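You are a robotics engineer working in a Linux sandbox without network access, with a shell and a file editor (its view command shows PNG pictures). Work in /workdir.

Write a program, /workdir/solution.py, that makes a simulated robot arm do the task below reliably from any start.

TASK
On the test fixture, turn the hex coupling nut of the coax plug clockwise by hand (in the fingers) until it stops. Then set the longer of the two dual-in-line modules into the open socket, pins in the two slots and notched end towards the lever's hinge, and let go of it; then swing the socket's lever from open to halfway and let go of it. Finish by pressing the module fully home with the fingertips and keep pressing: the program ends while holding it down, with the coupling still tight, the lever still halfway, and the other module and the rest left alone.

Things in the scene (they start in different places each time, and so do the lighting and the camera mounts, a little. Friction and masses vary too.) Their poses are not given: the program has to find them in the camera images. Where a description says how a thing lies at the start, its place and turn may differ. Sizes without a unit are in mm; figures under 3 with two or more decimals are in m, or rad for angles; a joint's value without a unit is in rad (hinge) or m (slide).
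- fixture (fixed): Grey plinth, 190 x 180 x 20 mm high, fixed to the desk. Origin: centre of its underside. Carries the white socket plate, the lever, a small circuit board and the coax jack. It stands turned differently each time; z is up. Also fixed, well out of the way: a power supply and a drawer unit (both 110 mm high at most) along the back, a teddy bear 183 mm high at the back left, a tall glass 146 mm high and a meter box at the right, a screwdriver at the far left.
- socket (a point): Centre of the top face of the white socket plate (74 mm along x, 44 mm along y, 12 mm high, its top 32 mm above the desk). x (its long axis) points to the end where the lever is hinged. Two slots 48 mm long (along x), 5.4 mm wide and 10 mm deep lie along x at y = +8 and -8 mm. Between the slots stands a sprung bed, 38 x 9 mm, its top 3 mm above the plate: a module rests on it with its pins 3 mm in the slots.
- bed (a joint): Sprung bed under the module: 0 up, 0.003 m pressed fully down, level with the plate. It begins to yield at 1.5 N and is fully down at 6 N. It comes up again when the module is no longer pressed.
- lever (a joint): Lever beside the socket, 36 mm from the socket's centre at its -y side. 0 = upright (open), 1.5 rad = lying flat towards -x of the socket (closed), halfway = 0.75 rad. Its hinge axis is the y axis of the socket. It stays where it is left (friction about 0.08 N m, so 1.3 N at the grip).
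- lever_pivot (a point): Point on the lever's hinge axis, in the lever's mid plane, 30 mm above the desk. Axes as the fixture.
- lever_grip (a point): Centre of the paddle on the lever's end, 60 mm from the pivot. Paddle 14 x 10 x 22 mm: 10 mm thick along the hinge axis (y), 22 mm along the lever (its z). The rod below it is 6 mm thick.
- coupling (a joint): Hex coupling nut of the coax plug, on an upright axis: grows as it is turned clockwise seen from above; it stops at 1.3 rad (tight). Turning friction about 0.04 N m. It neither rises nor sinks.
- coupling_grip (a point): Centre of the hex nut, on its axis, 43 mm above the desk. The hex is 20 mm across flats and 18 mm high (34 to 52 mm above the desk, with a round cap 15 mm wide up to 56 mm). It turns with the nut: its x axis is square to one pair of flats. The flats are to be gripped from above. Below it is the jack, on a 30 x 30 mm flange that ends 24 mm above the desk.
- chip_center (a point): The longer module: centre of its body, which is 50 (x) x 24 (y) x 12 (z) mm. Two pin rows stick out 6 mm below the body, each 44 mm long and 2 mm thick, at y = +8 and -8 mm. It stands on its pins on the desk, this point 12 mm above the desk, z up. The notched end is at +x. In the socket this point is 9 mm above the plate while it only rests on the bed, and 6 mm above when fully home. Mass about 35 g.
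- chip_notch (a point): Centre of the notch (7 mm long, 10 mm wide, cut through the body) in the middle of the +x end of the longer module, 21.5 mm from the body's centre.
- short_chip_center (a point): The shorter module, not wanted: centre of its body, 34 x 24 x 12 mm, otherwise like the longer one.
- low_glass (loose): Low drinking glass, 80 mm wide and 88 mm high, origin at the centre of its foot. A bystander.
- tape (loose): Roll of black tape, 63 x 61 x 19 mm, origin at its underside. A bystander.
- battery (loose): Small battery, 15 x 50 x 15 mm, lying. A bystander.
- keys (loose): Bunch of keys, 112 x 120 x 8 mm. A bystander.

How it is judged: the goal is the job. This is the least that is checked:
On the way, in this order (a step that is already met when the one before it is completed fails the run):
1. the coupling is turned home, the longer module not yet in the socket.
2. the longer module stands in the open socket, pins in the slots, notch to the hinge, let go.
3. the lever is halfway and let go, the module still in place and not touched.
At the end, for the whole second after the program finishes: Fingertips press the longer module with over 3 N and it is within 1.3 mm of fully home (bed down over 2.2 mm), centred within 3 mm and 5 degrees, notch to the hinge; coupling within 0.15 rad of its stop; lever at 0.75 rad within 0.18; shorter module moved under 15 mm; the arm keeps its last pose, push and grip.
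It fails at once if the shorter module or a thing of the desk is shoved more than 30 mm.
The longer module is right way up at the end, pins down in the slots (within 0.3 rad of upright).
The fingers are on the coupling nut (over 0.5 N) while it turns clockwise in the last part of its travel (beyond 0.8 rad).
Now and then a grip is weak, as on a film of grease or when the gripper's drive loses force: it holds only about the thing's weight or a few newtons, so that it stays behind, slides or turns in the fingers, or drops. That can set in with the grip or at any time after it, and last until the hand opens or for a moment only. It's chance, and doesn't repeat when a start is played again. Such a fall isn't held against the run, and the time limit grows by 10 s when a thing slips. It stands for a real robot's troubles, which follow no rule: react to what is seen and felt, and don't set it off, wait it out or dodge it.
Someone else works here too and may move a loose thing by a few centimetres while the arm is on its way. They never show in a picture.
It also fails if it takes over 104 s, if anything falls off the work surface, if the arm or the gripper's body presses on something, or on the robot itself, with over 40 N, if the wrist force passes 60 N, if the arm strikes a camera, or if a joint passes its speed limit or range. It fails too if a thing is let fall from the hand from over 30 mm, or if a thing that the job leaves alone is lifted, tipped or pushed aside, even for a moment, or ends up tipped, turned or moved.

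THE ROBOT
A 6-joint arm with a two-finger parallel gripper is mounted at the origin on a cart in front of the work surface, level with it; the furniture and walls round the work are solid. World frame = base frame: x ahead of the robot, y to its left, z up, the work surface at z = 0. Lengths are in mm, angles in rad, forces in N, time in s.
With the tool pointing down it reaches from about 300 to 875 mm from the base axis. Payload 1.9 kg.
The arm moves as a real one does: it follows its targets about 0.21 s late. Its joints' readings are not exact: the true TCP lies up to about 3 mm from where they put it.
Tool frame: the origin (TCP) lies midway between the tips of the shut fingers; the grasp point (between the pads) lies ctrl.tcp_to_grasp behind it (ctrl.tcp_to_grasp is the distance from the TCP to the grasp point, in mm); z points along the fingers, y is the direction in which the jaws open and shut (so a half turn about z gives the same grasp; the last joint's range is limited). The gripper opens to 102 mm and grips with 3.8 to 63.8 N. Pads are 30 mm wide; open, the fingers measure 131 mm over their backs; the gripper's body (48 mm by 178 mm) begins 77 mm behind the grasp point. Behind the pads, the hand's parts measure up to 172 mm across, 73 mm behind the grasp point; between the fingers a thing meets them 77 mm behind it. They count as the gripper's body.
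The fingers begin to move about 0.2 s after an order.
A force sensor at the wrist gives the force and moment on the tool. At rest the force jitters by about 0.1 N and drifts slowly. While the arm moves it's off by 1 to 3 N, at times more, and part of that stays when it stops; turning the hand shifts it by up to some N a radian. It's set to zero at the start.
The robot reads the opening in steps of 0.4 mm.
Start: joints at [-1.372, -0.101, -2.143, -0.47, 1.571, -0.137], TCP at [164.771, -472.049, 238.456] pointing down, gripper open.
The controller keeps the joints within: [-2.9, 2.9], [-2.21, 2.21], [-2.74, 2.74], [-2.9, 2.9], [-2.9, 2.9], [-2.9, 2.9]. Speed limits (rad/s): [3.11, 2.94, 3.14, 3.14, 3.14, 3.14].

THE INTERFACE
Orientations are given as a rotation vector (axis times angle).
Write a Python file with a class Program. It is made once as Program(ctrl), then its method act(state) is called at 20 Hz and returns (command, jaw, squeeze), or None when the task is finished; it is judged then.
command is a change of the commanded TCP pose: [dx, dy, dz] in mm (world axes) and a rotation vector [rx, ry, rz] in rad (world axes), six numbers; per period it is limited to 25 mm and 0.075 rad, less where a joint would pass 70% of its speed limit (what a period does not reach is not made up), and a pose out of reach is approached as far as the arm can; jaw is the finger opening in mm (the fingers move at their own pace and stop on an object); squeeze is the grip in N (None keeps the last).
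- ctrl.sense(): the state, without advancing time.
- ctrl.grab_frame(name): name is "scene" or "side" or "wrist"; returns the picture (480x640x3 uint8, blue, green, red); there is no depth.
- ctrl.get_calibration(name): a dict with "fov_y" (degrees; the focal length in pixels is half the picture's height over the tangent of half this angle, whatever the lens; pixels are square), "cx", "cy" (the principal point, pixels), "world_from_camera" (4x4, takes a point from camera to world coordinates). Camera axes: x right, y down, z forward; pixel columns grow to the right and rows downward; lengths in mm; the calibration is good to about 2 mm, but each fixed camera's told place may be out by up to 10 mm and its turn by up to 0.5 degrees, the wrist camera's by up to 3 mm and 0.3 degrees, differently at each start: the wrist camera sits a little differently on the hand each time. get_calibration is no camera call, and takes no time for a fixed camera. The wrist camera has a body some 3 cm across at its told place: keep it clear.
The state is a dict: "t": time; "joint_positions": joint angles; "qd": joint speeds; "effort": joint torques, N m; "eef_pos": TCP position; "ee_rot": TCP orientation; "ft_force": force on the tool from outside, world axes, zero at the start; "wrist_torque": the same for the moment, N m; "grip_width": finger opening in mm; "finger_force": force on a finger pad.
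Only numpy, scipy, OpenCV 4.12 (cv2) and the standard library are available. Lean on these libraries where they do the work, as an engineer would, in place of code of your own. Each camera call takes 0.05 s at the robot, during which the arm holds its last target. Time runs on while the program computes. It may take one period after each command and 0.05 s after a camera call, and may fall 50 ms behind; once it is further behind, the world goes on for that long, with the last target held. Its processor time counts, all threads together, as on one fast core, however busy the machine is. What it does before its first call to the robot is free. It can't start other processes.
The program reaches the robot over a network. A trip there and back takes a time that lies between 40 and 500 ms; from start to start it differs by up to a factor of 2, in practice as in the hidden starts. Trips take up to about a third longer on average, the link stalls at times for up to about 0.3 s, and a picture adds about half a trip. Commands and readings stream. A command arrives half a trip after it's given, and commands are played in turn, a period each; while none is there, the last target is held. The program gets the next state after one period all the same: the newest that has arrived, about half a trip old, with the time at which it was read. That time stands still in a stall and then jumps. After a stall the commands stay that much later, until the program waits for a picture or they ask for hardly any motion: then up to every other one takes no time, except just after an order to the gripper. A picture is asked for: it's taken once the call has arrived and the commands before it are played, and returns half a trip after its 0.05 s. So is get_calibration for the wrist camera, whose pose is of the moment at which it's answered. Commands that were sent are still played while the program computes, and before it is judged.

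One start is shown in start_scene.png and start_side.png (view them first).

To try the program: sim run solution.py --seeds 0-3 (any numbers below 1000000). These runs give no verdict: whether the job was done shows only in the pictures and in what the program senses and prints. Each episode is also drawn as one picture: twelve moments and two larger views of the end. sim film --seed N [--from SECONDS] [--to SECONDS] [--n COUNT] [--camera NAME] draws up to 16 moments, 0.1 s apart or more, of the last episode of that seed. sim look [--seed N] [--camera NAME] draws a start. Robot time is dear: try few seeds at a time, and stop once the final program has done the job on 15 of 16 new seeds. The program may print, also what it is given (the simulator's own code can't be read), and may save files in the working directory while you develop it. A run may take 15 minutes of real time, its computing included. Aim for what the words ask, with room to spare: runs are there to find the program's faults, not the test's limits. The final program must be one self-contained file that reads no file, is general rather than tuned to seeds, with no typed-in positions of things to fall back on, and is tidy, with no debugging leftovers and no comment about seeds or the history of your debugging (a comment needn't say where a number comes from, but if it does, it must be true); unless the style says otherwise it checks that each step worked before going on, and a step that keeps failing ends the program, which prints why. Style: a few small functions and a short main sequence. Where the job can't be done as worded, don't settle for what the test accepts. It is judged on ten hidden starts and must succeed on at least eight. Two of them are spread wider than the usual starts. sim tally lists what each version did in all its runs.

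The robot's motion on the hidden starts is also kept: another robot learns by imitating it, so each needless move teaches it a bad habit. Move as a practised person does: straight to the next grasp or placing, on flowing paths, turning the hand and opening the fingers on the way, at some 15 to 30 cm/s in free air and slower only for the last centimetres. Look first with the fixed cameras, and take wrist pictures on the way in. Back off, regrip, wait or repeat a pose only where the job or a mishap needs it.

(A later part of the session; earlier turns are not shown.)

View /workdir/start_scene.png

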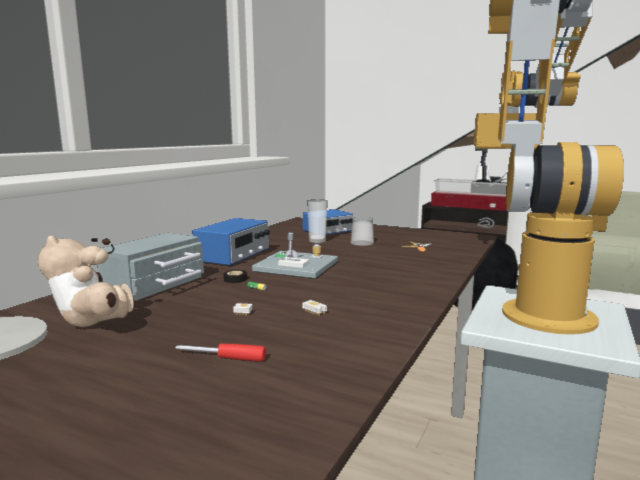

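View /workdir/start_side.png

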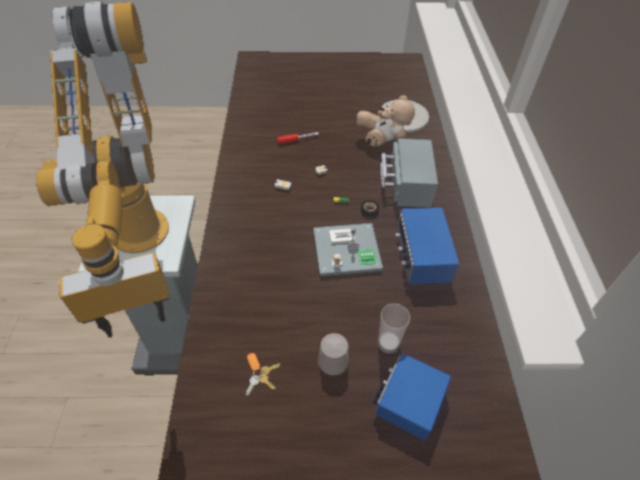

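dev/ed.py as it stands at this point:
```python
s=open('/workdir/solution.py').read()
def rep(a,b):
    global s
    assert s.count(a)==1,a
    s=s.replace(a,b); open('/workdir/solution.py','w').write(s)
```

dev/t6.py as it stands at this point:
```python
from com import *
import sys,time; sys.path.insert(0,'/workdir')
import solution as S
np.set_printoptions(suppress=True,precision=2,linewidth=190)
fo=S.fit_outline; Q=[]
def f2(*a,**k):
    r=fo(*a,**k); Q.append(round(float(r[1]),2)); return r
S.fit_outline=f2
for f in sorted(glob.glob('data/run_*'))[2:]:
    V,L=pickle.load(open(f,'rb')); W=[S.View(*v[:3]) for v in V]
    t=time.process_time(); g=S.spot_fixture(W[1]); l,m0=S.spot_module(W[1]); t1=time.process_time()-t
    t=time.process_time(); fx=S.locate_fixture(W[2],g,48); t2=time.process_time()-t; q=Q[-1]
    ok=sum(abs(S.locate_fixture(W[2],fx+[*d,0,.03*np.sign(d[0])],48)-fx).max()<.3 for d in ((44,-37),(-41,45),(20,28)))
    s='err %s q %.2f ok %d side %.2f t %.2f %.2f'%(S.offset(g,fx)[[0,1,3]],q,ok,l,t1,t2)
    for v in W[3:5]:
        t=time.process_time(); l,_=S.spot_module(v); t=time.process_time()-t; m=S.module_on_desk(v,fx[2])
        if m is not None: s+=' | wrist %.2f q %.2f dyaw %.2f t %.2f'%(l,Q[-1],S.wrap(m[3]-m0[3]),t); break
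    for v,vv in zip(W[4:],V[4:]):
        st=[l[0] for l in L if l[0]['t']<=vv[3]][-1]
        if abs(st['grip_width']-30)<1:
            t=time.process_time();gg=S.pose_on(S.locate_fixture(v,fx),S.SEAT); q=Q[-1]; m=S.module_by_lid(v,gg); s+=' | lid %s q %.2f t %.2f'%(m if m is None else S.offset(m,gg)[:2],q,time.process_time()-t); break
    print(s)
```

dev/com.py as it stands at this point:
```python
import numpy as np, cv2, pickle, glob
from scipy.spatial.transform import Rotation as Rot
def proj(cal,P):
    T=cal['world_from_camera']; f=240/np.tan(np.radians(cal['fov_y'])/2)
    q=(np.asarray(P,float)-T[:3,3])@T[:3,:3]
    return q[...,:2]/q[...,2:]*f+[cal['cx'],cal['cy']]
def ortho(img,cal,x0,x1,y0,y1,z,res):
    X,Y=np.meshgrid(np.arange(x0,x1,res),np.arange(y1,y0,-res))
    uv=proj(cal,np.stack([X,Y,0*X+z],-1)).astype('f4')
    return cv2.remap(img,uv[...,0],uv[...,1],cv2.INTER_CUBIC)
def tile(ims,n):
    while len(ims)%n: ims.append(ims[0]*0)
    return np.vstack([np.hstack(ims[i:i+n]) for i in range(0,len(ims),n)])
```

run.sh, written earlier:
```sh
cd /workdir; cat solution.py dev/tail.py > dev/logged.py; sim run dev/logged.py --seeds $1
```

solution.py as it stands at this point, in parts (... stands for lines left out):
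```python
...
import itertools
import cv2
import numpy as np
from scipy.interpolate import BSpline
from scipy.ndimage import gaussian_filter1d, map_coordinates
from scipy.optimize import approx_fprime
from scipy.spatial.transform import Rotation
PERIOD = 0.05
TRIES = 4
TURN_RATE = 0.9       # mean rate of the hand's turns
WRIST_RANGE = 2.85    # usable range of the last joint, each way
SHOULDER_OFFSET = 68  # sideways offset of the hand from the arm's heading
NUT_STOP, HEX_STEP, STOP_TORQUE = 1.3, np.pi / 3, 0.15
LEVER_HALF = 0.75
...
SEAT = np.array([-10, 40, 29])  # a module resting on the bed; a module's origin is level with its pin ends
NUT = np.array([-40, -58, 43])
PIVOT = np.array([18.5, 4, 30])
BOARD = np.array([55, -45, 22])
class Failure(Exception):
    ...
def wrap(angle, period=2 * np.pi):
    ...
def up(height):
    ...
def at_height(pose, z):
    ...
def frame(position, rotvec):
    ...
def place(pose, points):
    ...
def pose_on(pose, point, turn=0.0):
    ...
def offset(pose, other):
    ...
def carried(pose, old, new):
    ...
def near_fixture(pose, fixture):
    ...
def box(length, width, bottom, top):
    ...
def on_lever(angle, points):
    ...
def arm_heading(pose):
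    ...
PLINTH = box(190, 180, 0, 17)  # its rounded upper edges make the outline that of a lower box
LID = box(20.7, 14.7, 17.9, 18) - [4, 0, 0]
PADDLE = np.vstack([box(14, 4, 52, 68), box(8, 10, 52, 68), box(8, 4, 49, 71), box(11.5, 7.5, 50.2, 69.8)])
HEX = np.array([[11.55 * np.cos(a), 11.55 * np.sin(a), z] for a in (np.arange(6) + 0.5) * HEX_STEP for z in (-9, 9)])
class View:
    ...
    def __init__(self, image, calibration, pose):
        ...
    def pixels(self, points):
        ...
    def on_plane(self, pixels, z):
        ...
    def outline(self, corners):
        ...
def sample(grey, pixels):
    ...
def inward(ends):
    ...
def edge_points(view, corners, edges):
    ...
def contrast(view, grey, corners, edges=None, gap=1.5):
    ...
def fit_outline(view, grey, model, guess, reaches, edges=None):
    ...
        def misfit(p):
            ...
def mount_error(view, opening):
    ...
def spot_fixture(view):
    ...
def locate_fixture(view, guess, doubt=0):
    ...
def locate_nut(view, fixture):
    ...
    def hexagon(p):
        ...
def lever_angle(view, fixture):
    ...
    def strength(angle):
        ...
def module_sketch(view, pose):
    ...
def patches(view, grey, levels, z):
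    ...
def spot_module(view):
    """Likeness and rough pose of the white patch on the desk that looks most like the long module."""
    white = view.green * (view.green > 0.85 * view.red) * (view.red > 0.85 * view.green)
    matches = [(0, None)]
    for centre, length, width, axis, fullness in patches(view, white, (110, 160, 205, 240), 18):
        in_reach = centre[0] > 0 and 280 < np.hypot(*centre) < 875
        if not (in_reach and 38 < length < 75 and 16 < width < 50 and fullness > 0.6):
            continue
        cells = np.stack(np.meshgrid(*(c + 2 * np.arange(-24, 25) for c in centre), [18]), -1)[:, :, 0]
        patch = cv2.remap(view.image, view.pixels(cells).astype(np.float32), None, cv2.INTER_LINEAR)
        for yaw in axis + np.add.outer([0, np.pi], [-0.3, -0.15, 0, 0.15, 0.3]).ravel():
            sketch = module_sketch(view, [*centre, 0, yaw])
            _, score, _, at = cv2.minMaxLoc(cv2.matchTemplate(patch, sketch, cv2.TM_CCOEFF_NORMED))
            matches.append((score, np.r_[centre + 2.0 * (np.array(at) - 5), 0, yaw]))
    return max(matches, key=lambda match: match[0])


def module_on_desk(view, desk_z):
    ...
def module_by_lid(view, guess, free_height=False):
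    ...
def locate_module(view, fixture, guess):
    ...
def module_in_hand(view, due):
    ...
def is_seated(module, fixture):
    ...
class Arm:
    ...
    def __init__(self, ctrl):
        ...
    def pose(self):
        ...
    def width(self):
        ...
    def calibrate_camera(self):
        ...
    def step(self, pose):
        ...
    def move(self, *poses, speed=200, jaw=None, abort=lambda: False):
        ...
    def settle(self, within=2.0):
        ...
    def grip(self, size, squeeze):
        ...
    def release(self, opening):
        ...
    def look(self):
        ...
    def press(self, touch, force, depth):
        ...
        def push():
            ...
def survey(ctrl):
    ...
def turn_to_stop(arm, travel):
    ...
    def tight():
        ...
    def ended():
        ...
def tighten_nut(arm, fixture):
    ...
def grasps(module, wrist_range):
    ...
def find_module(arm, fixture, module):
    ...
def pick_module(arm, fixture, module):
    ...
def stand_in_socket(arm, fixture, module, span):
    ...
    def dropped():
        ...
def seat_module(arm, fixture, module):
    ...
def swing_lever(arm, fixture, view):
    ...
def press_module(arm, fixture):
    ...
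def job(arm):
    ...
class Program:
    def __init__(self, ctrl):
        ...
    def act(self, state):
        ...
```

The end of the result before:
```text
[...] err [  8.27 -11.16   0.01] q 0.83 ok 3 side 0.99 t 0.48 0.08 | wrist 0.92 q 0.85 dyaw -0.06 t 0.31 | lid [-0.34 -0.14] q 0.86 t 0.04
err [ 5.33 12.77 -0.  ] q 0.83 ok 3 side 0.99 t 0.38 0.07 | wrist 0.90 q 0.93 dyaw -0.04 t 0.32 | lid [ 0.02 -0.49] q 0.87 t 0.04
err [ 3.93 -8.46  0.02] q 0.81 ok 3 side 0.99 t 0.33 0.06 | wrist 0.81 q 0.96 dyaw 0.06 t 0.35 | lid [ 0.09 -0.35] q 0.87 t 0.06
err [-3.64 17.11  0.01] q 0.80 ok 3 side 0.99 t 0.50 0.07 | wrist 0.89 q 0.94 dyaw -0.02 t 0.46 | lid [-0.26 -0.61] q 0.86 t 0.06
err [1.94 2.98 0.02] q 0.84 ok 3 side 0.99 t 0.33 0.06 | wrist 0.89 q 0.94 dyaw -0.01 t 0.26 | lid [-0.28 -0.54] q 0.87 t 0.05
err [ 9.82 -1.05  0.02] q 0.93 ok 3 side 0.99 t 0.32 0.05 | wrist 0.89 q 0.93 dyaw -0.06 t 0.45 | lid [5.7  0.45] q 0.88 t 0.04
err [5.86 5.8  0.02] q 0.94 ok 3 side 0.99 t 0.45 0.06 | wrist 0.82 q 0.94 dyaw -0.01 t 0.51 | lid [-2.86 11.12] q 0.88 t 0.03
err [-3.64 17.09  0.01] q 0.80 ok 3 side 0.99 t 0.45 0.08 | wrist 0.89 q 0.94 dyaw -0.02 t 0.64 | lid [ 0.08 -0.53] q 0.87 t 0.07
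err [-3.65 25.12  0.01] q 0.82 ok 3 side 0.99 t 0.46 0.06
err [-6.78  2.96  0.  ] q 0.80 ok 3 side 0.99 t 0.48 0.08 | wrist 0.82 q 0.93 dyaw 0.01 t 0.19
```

```bash
cd /workdir; cat > dev/e13.py <<'E'
from ed import rep
rep('''    matches = [(0, None)]
''','''    matches, tried = [(0, None)], []
''')
rep('''        if not (in_reach and 38 < length < 75 and 16 < width < 50 and fullness > 0.6):
            continue
''','''        new = all(np.linalg.norm(centre - other) > 3 for other in tried)
        if not (in_reach and new and 38 < length < 75 and 16 < width < 50 and fullness > 0.6):
            continue
        tried.append(centre)
''')
E
python3 dev/e13.py; python3 dev/t6.py | cut -d'k' -f2 | cut -c1-75 | tail -33 | awk 'NR%3==0'; python3 dev/t6.py | grep -c wrist; awk 'length>120' solution.py; sim run solution.py --seeds 103-104 | grep -v drawn; sim run solution.py --seeds 200-207 | grep -v -e drawn -e printed
```

```text
 3 side 0.98 t 0.28 0.06 | wrist 0.79 q 0.94 dyaw 0.01 t 0.16 | lid [-0.44 
 3 side 0.99 t 0.25 0.06 | wrist 0.93 q 0.93 dyaw -0.00 t 0.08 | lid [ 0.31
 3 side 0.99 t 0.22 0.05 | wrist 0.87 q 0.93 dyaw 0.02 t 0.14 | lid [-0.26 
 3 side 0.98 t 0.29 0.05 | wrist 0.84 q 0.94 dyaw -0.04 t 0.09 | lid None q
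 3 side 0.99 t 0.36 0.05 | wrist 0.85 q 0.94 dyaw 0.01 t 0.21 | lid None q 
 3 side 0.99 t 0.21 0.05 | wrist 0.89 q 0.93 dyaw 0.01 t 0.17 | lid [ 5.41 
 3 side 0.99 t 0.34 0.07 | wrist 0.92 q 0.92 dyaw 0.01 t 0.07 | lid [ 0.13 
 3 side 0.99 t 0.36 0.08 | wrist 0.92 q 0.84 dyaw -0.05 t 0.09 | lid [-0.34
 3 side 0.99 t 0.39 0.05 | wrist 0.89 q 0.94 dyaw -0.02 t 0.30 | lid [-0.26
 3 side 0.99 t 0.37 0.07 | wrist 0.82 q 0.94 dyaw -0.01 t 0.16 | lid [-2.86
 3 side 0.99 t 0.46 0.06 | wrist 0.82 q 0.93 dyaw 0.01 t 0.10
32
seed 103: ran (29.33 s, 0.23 s of it while the program computed)
  peaks (forces smoothed over 0.04 s; joint_speed as a share of its limit): {'wrist_N': 26.83, 'joint_speed': 0.38}; upsets: ['chip was moved 18 mm at 9.8 s']
  printed:
    Done: holding the module down.
seed 104: ran (26.04 s, 0.26 s of it while the program computed)
  peaks (forces smoothed over 0.04 s; joint_speed as a share of its limit): {'wrist_N': 11.07, 'joint_speed': 0.48}
  printed:
    Done: holding the module down.
2 run
seed 200: ran (38.88 s, 0.38 s of it while the program computed)
  peaks (forces smoothed over 0.04 s; joint_speed as a share of its limit): {'wrist_N': 16.41, 'joint_speed': 0.45}
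    The module slipped or missed the slots; fetching it again.
    Done: holding the module down.
seed 201: ran (28.15 s, 0.16 s of it while the program computed)
  peaks (forces smoothed over 0.04 s; joint_speed as a share of its limit): {'wrist_N': 15.24, 'joint_speed': 0.39}
    Done: holding the module down.
seed 202: ran (29.14 s, 0.28 s of it while the program computed)
  peaks (forces smoothed over 0.04 s; joint_speed as a share of its limit): {'wrist_N': 14.88, 'joint_speed': 0.37}
    Done: holding the module down.
seed 203: ran (30.13 s, 0.3 s of it while the program computed)
  peaks (forces smoothed over 0.04 s; joint_speed as a share of its limit): {'wrist_N': 9.41, 'joint_speed': 0.39}; upsets: ['chip was moved 23 mm at 10.4 s']
    Done: holding the module down.
seed 204: ran (27.19 s, 0.32 s of it while the program computed)
  peaks (forces smoothed over 0.04 s; joint_speed as a share of its limit): {'wrist_N': 12.19, 'joint_speed': 0.52}
    Done: holding the module down.
seed 205: ran (28.57 s, 0.5 s of it while the program computed)
  peaks (forces smoothed over 0.04 s; joint_speed as a share of its limit): {'wrist_N': 12.69, 'joint_speed': 0.39}; upsets: ['chip was moved 21 mm at 9.8 s']
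    Done: holding the module down.
seed 206: ran (28.75 s, 0.53 s of it while the program computed)
  peaks (forces smoothed over 0.04 s; joint_speed as a share of its limit): {'wrist_N': 10.36, 'joint_speed': 0.38}; upsets: ['chip was moved 22 mm at 9.8 s']
    Done: holding the module down.
seed 207: ran (27.88 s, 0.49 s of it while the program computed)
  peaks (forces smoothed over 0.04 s; joint_speed as a share of its limit): {'wrist_N': 12.25, 'joint_speed': 0.38}; upsets: ['chip was moved 16 mm at 9.4 s']
    Done: holding the module down.
8 run
```

```bash
cd /workdir; sim run solution.py --seeds 208-215 | grep -v -e drawn -e printed; sim film --seed 200 --from 12 --to 27 --n 16 --camera wrist
```

```text
seed 208: ran (26.81 s, 0.38 s of it while the program computed)
  peaks (forces smoothed over 0.04 s; joint_speed as a share of its limit): {'wrist_N': 9.87, 'joint_speed': 0.38}
    Done: holding the module down.
seed 209: ran (28.0 s, 0.35 s of it while the program computed)
  peaks (forces smoothed over 0.04 s; joint_speed as a share of its limit): {'wrist_N': 9.59, 'joint_speed': 0.38}
    Done: holding the module down.
seed 210: ran (33.02 s, 0.27 s of it while the program computed)
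  peaks (forces smoothed over 0.04 s; joint_speed as a share of its limit): {'wrist_N': 10.66, 'joint_speed': 0.53}; upsets: ['chip was moved 23 mm at 10.2 s']
    The module slipped or missed the slots; fetching it again.
    Done: holding the module down.
seed 211: ran (27.55 s, 0.39 s of it while the program computed)
  peaks (forces smoothed over 0.04 s; joint_speed as a share of its limit): {'wrist_N': 19.94, 'joint_speed': 0.5}; upsets: ['chip was moved 22 mm at 9.7 s']
    Done: holding the module down.
seed 212: ran (27.26 s, 0.51 s of it while the program computed)
  peaks (forces smoothed over 0.04 s; joint_speed as a share of its limit): {'wrist_N': 25.54, 'joint_speed': 0.45}
    Done: holding the module down.
seed 213: ran (27.41 s, 0.25 s of it while the program computed)
  peaks (forces smoothed over 0.04 s; joint_speed as a share of its limit): {'wrist_N': 12.1, 'joint_speed': 0.52}
    Done: holding the module down.
seed 214: ran (37.94 s, 0.43 s of it while the program computed)
  peaks (forces smoothed over 0.04 s; joint_speed as a share of its limit): {'wrist_N': 25.86, 'joint_speed': 0.54}; upsets: ['chip was moved 24 mm at 10.2 s']
    The module slipped or missed the slots; fetching it again.
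    Done: holding the module down.
seed 215: ran (28.05 s, 0.3 s of it while the program computed)
  peaks (forces smoothed over 0.04 s; joint_speed as a share of its limit): {'wrist_N': 13.88, 'joint_speed': 0.37}; upsets: ['chip was moved 25 mm at 9.7 s']
    Done: holding the module down.
8 run
picture: /workdir/pics/part_0_200.png
```

```bash
cd /workdir; sim film --seed 210 --from 11.5 --to 22 --n 16 --camera wrist; sim film --seed 214 --from 12 --to 28 --n 16 --camera wrist; python3 - <<'E'
import sys,glob,cv2; sys.path.insert(0,'dev')
from com import *
ims=[]
for s in range(200,216):
    im=cv2.imread(sorted(glob.glob('pics/film_*_%d.png'%s))[-1])
    ims.append(np.hstack([im[790:1040,200:450],cv2.resize(im[770:1070,780:1030],(208,250))]))
cv2.imwrite('pics/a.png',tile(ims,4))
cv2.imwrite('pics/b.png',np.hstack([cv2.resize(cv2.imread(f),(1000,750)) for f in sorted(glob.glob('pics/part_*_21?.png'))]))
E
sim tally | tail -8
```

View /workdir/pics/a.png

View /workdir/pics/part_0_200.png

View /workdir/pics/b.png

```text
picture: /workdir/pics/part_1_210.png
picture: /workdir/pics/part_2_214.png
version 14, dev/slipped.py: 1 runs, on seeds 18; peak wrist force 30 N, highest fall 0 mm, largest shift of a thing to be left alone 0 mm
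version 15, dev/slipped.py: 1 runs, on seeds 26; peak wrist force 11 N, highest fall 1 mm, largest shift of a thing to be left alone 0 mm
version 16, dev/dropped.py: 1 runs, on seeds 16; peak wrist force 3 N, highest fall 6 mm, largest shift of a thing to be left alone 0 mm
version 17, dev/dropped.py: 1 runs, on seeds 19; peak wrist force 11 N, highest fall 5 mm, largest shift of a thing to be left alone 0 mm
version 18, dev/slipped.py: 1 runs, on seeds 18; peak wrist force 10 N, highest fall 0 mm, largest shift of a thing to be left alone 0 mm
version 19, solution.py: 8 runs, on seeds 100-107; peak wrist force 12 N, highest fall 1 mm, largest shift of a thing to be left alone 0 mm
version 20, dev/logged.py: 2 runs, on seeds 103-104; peak wrist force 10 N, highest fall 0 mm, largest shift of a thing to be left alone 0 mm
version 21, solution.py as it stands: 18 runs, on seeds 103-104,200-215; peak wrist force 27 N, highest fall 1 mm, largest shift of a thing to be left alone 0 mm
```

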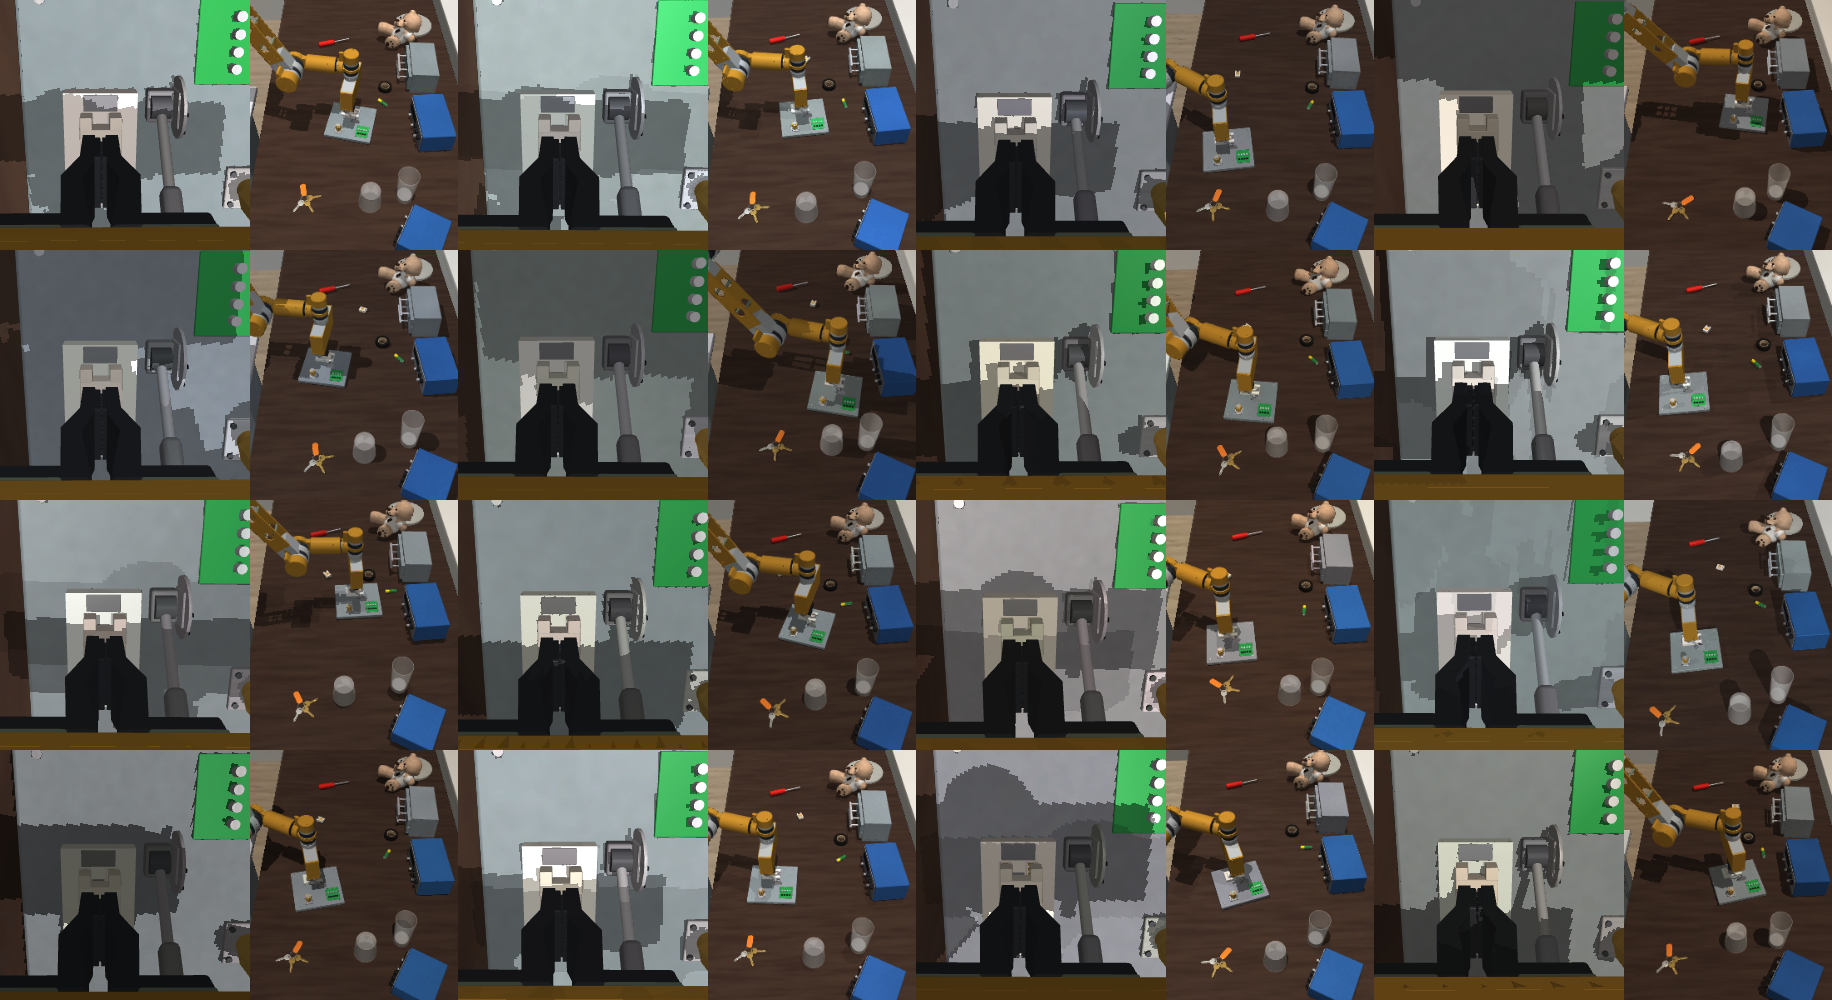

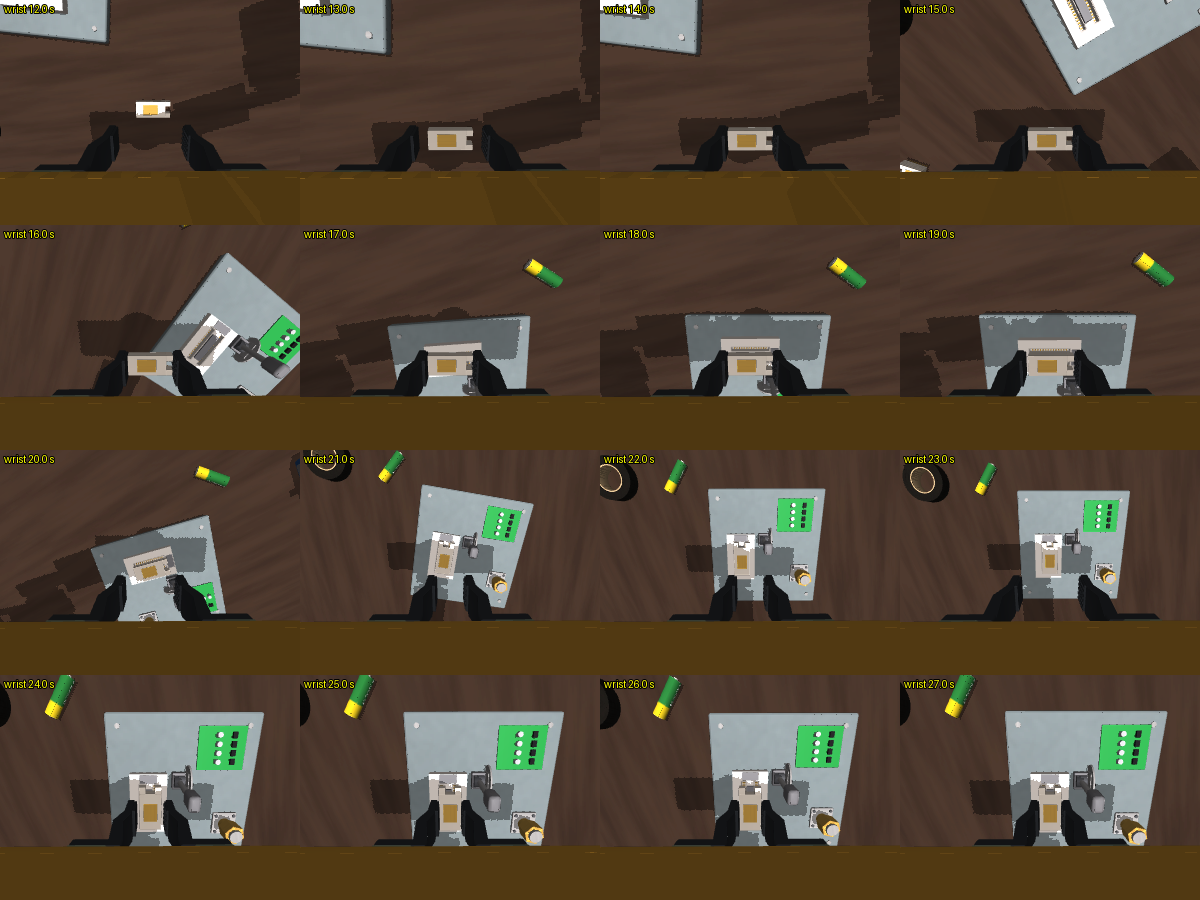

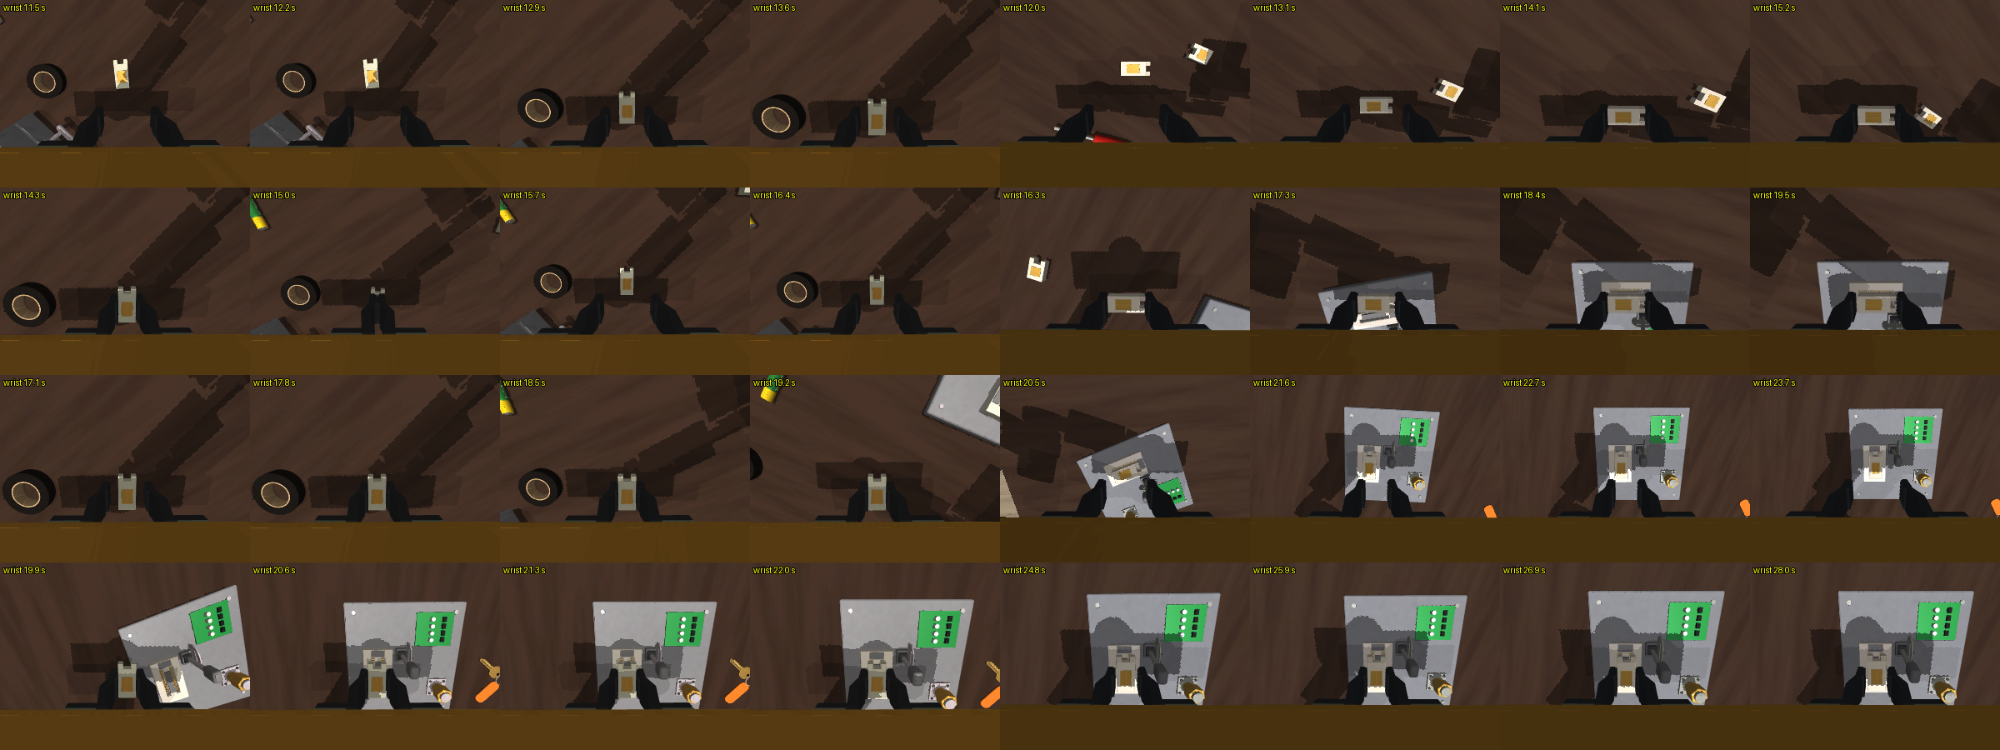

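```bash
cd /workdir; cat >> dev/tail.py <<'E'
_trace('locate_fixture', lambda r, *a: r)
E
sh dev/run.sh 214; sh dev/run.sh 200; python3 - <<'E'
import pickle,glob,numpy as np
np.set_printoptions(suppress=True,precision=1)
for k in (-2,-1):
  V,L=pickle.load(open(sorted(glob.glob('data/run_*'))[k],'rb')); print(k)
  for st,p,j in L[::2]:
    if np.linalg.norm(st['ft_force'])>5 and 12<st['t']<29: print(round(st['t'],2),p,st['eef_pos'],st['ft_force'],round(st['grip_width'],1),j)
E
```

```text
seed 214: ran (38.89 s, 0.49 s of it while the program computed)
  peaks (forces smoothed over 0.04 s; joint_speed as a share of its limit): {'wrist_N': 26.5, 'joint_speed': 0.54}; upsets: ['chip was moved 24 mm at 10.2 s']
  printed:
      3.5 locate_fixture [ 487.207 -153.773   -2.071    0.271]
      3.5 locate_nut [-39.66 -58.16  43.  ] 0.28
     11.7 locate_module (array([146.514, 426.422,   0.   ,  -2.797]), array([16.1  , 41.929,  0.001]))
     18.0 locate_fixture [ 487.599 -156.724   -0.88     0.273]
     18.0 module_in_hand [-0.344 -0.139  0.     0.   ]
     19.1 press True 20.0 N at 1.95
     22.0 locate_fixture [ 486.399 -154.379   -1.439    0.27 ]
     22.0 is_seated (array([ 0.817, -1.868,  0.   , -0.007]), 'nut now 1.31')
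    The module slipped or missed the slots; fetching it again.
     23.1 locate_module (array([-9.004, 38.034, 30.5  , -0.003]), array([-0.259,  1.   , -0.005]))
     26.2 locate_fixture [ 486.738 -154.164   -1.12     0.272]
     26.2 module_in_hand [0.127 0.238 0.    0.   ]
     28.0 press True 2.2 N at -1.31
     29.6 locate_fixture [ 486.509 -154.3     -1.379    0.271]
     29.6 is_seated (array([ 0.548, -0.522,  0.   , -0.003]), 'nut now 1.31')
     29.6 lever_angle 0.14
     34.6 lever_angle 0.73
     37.4 press True 11.4 N at -3.04
    Done: holding the module down.
seed 214 drawn, picture: /workdir/pics/film_77_214.png
1 run
seed 200: ran (52.35 s, 0.81 s of it while the program computed)
  peaks (forces smoothed over 0.04 s; joint_speed as a share of its limit): {'wrist_N': 23.13, 'joint_speed': 0.46}
  printed:
      4.0 locate_fixture [573.436 -66.297  -2.105  -0.231]
      4.0 locate_nut [-39.62  -58.252  43.   ] 0.14
     10.9 locate_module (array([-164.276,  171.571,    0.   ,   -3.042]), array([ 5.899, 14.893,  0.001]))
     17.1 locate_fixture [572.658 -69.58   -1.204  -0.23 ]
     17.1 module_in_hand [-0.215 -0.315  0.     0.   ]
     18.4 press True 14.7 N at 2.44
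     21.2 locate_fixture [573.354 -66.927  -1.579  -0.232]
     21.2 is_seated (array([ 0.995, -2.09 ,  0.   , -0.   ]), 'nut now 1.29')
    The module slipped or missed the slots; fetching it again.
     22.3 locate_module (array([-8.747, 37.524, 30.5  ,  0.003]), array([ 0.2  ,  0.027, -0.   ]))
     25.1 locate_fixture [571.932 -69.434  -3.494  -0.231]
     25.1 module_in_hand [0.167 0.215 0.    0.   ]
     26.4 press True 4.7 N at 4.44
     28.0 locate_fixture [573.751 -66.845  -0.954  -0.23 ]
     28.0 is_seated (array([ 0.225, -2.146,  0.   , -0.005]), 'nut now 1.29')
    The module slipped or missed the slots; fetching it again.
     29.1 locate_module (array([-9.442, 37.406, 30.5  ,  0.001]), array([1.162, 0.629, 0.002]))
     31.9 locate_fixture [572.393 -68.767  -3.013  -0.231]
     31.9 module_in_hand [0.079 0.199 0.    0.   ]
     33.1 press True 20.6 N at 3.81
     34.6 locate_fixture [573.754 -66.913  -1.004  -0.231]
     34.6 is_seated (array([ 0.589, -1.885,  0.   , -0.001]), 'nut now 1.31')
    The module slipped or missed the slots; fetching it again.
     35.8 locate_module (array([-9.133, 37.786, 30.5  ,  0.006]), array([1.051, 0.168, 0.006]))
     39.0 locate_fixture [573.592 -67.049  -1.35   -0.231]
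     39.0 module_in_hand [0.169 0.217 0.    0.   ]
     40.8 press True 2.2 N at -0.82
     42.4 locate_fixture [573.838 -66.889  -0.875  -0.23 ]
     42.4 is_seated (array([ 0.107, -0.128,  0.   ,  0.004]), 'nut now 1.31')
     42.4 lever_angle 0.01
     47.7 lever_angle 0.75
     50.9 press True 8.4 N at -3.64
    Done: holding the module down.
seed 200 drawn, picture: /workdir/pics/film_78_200.png
1 run
-2
19.06 [ 467.5 -120.7   36.8    1.8] [ 467.1 -120.5   39.4] [-4.7  3.4 14. ] 49.8 0
19.16 [ 467.5 -120.7   36.8    1.8] [ 467.8 -120.8   38.9] [-8.2  5.  17.9] 49.8 55.5
19.26 [ 467.5 -120.7   36.8    1.8] [ 468.  -120.9   38.6] [-9.1  5.2 19.7] 49.8 55.5
19.36 [ 467.5 -120.7   36.8    1.8] [ 468.2 -120.9   38.5] [-8.4  6.  19.2] 49.8 55.5
19.46 [ 467.5 -120.7   36.8    1.8] [ 468.3 -121.    38.4] [-7.9  5.4 18.7] 49.8 55.5
25.32 [ 461.8 -121.7   42.2    0.3] [ 462.2 -122.    38.9] [-1.7  0.3  4.9] 23.8 0
25.42 [ 461.8 -121.7   51.9    0.3] [ 462.2 -122.    38.9] [-2.3  0.4  6.5] 23.8 0
25.52 [ 459.1 -113.7   57.3    0.3] [ 462.2 -122.    38.9] [-2.3  0.4  6.5] 23.8 0
-1
18.32 [572.3 -28.1  36.5   1.3] [573.  -28.1  39.2] [-5.1  2.3 14.7] 49.8 0
18.42 [572.3 -28.1  36.5   1.3] [573.6 -28.2  39.2] [-4.8  2.2 14.2] 49.8 55.5
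18.52 [572.3 -28.1  36.5   1.3] [573.9 -28.2  39.2] [-2.6  1.2 13.2] 49.8 55.5
18.62 [572.3 -28.1  36.5   1.3] [574.  -28.3  39.2] [-3.4  1.5 14.2] 49.8 55.5
18.73 [572.3 -28.1  36.5   1.3] [574.1 -28.3  39.1] [-3.   1.5 14.9] 49.8 55.5
26.49 [565.1 -26.9  34.5  -0.2] [566.  -27.1  38.4] [-6.6  1.5 19.9] 23.8 29.5
26.59 [565.1 -26.9  34.5  -0.2] [567. -27.  38.] [-6.5  3.5 20.6] 23.8 29.5
26.69 [565.1 -26.9  34.5  -0.2] [567.1 -27.   37.7] [-6.3  3.4 20. ] 23.8 29.5
26.79 [565.1 -26.9  34.5  -0.2] [567.2 -27.1  37.5] [-7.1  3.1 21.7] 23.8 29.5
```

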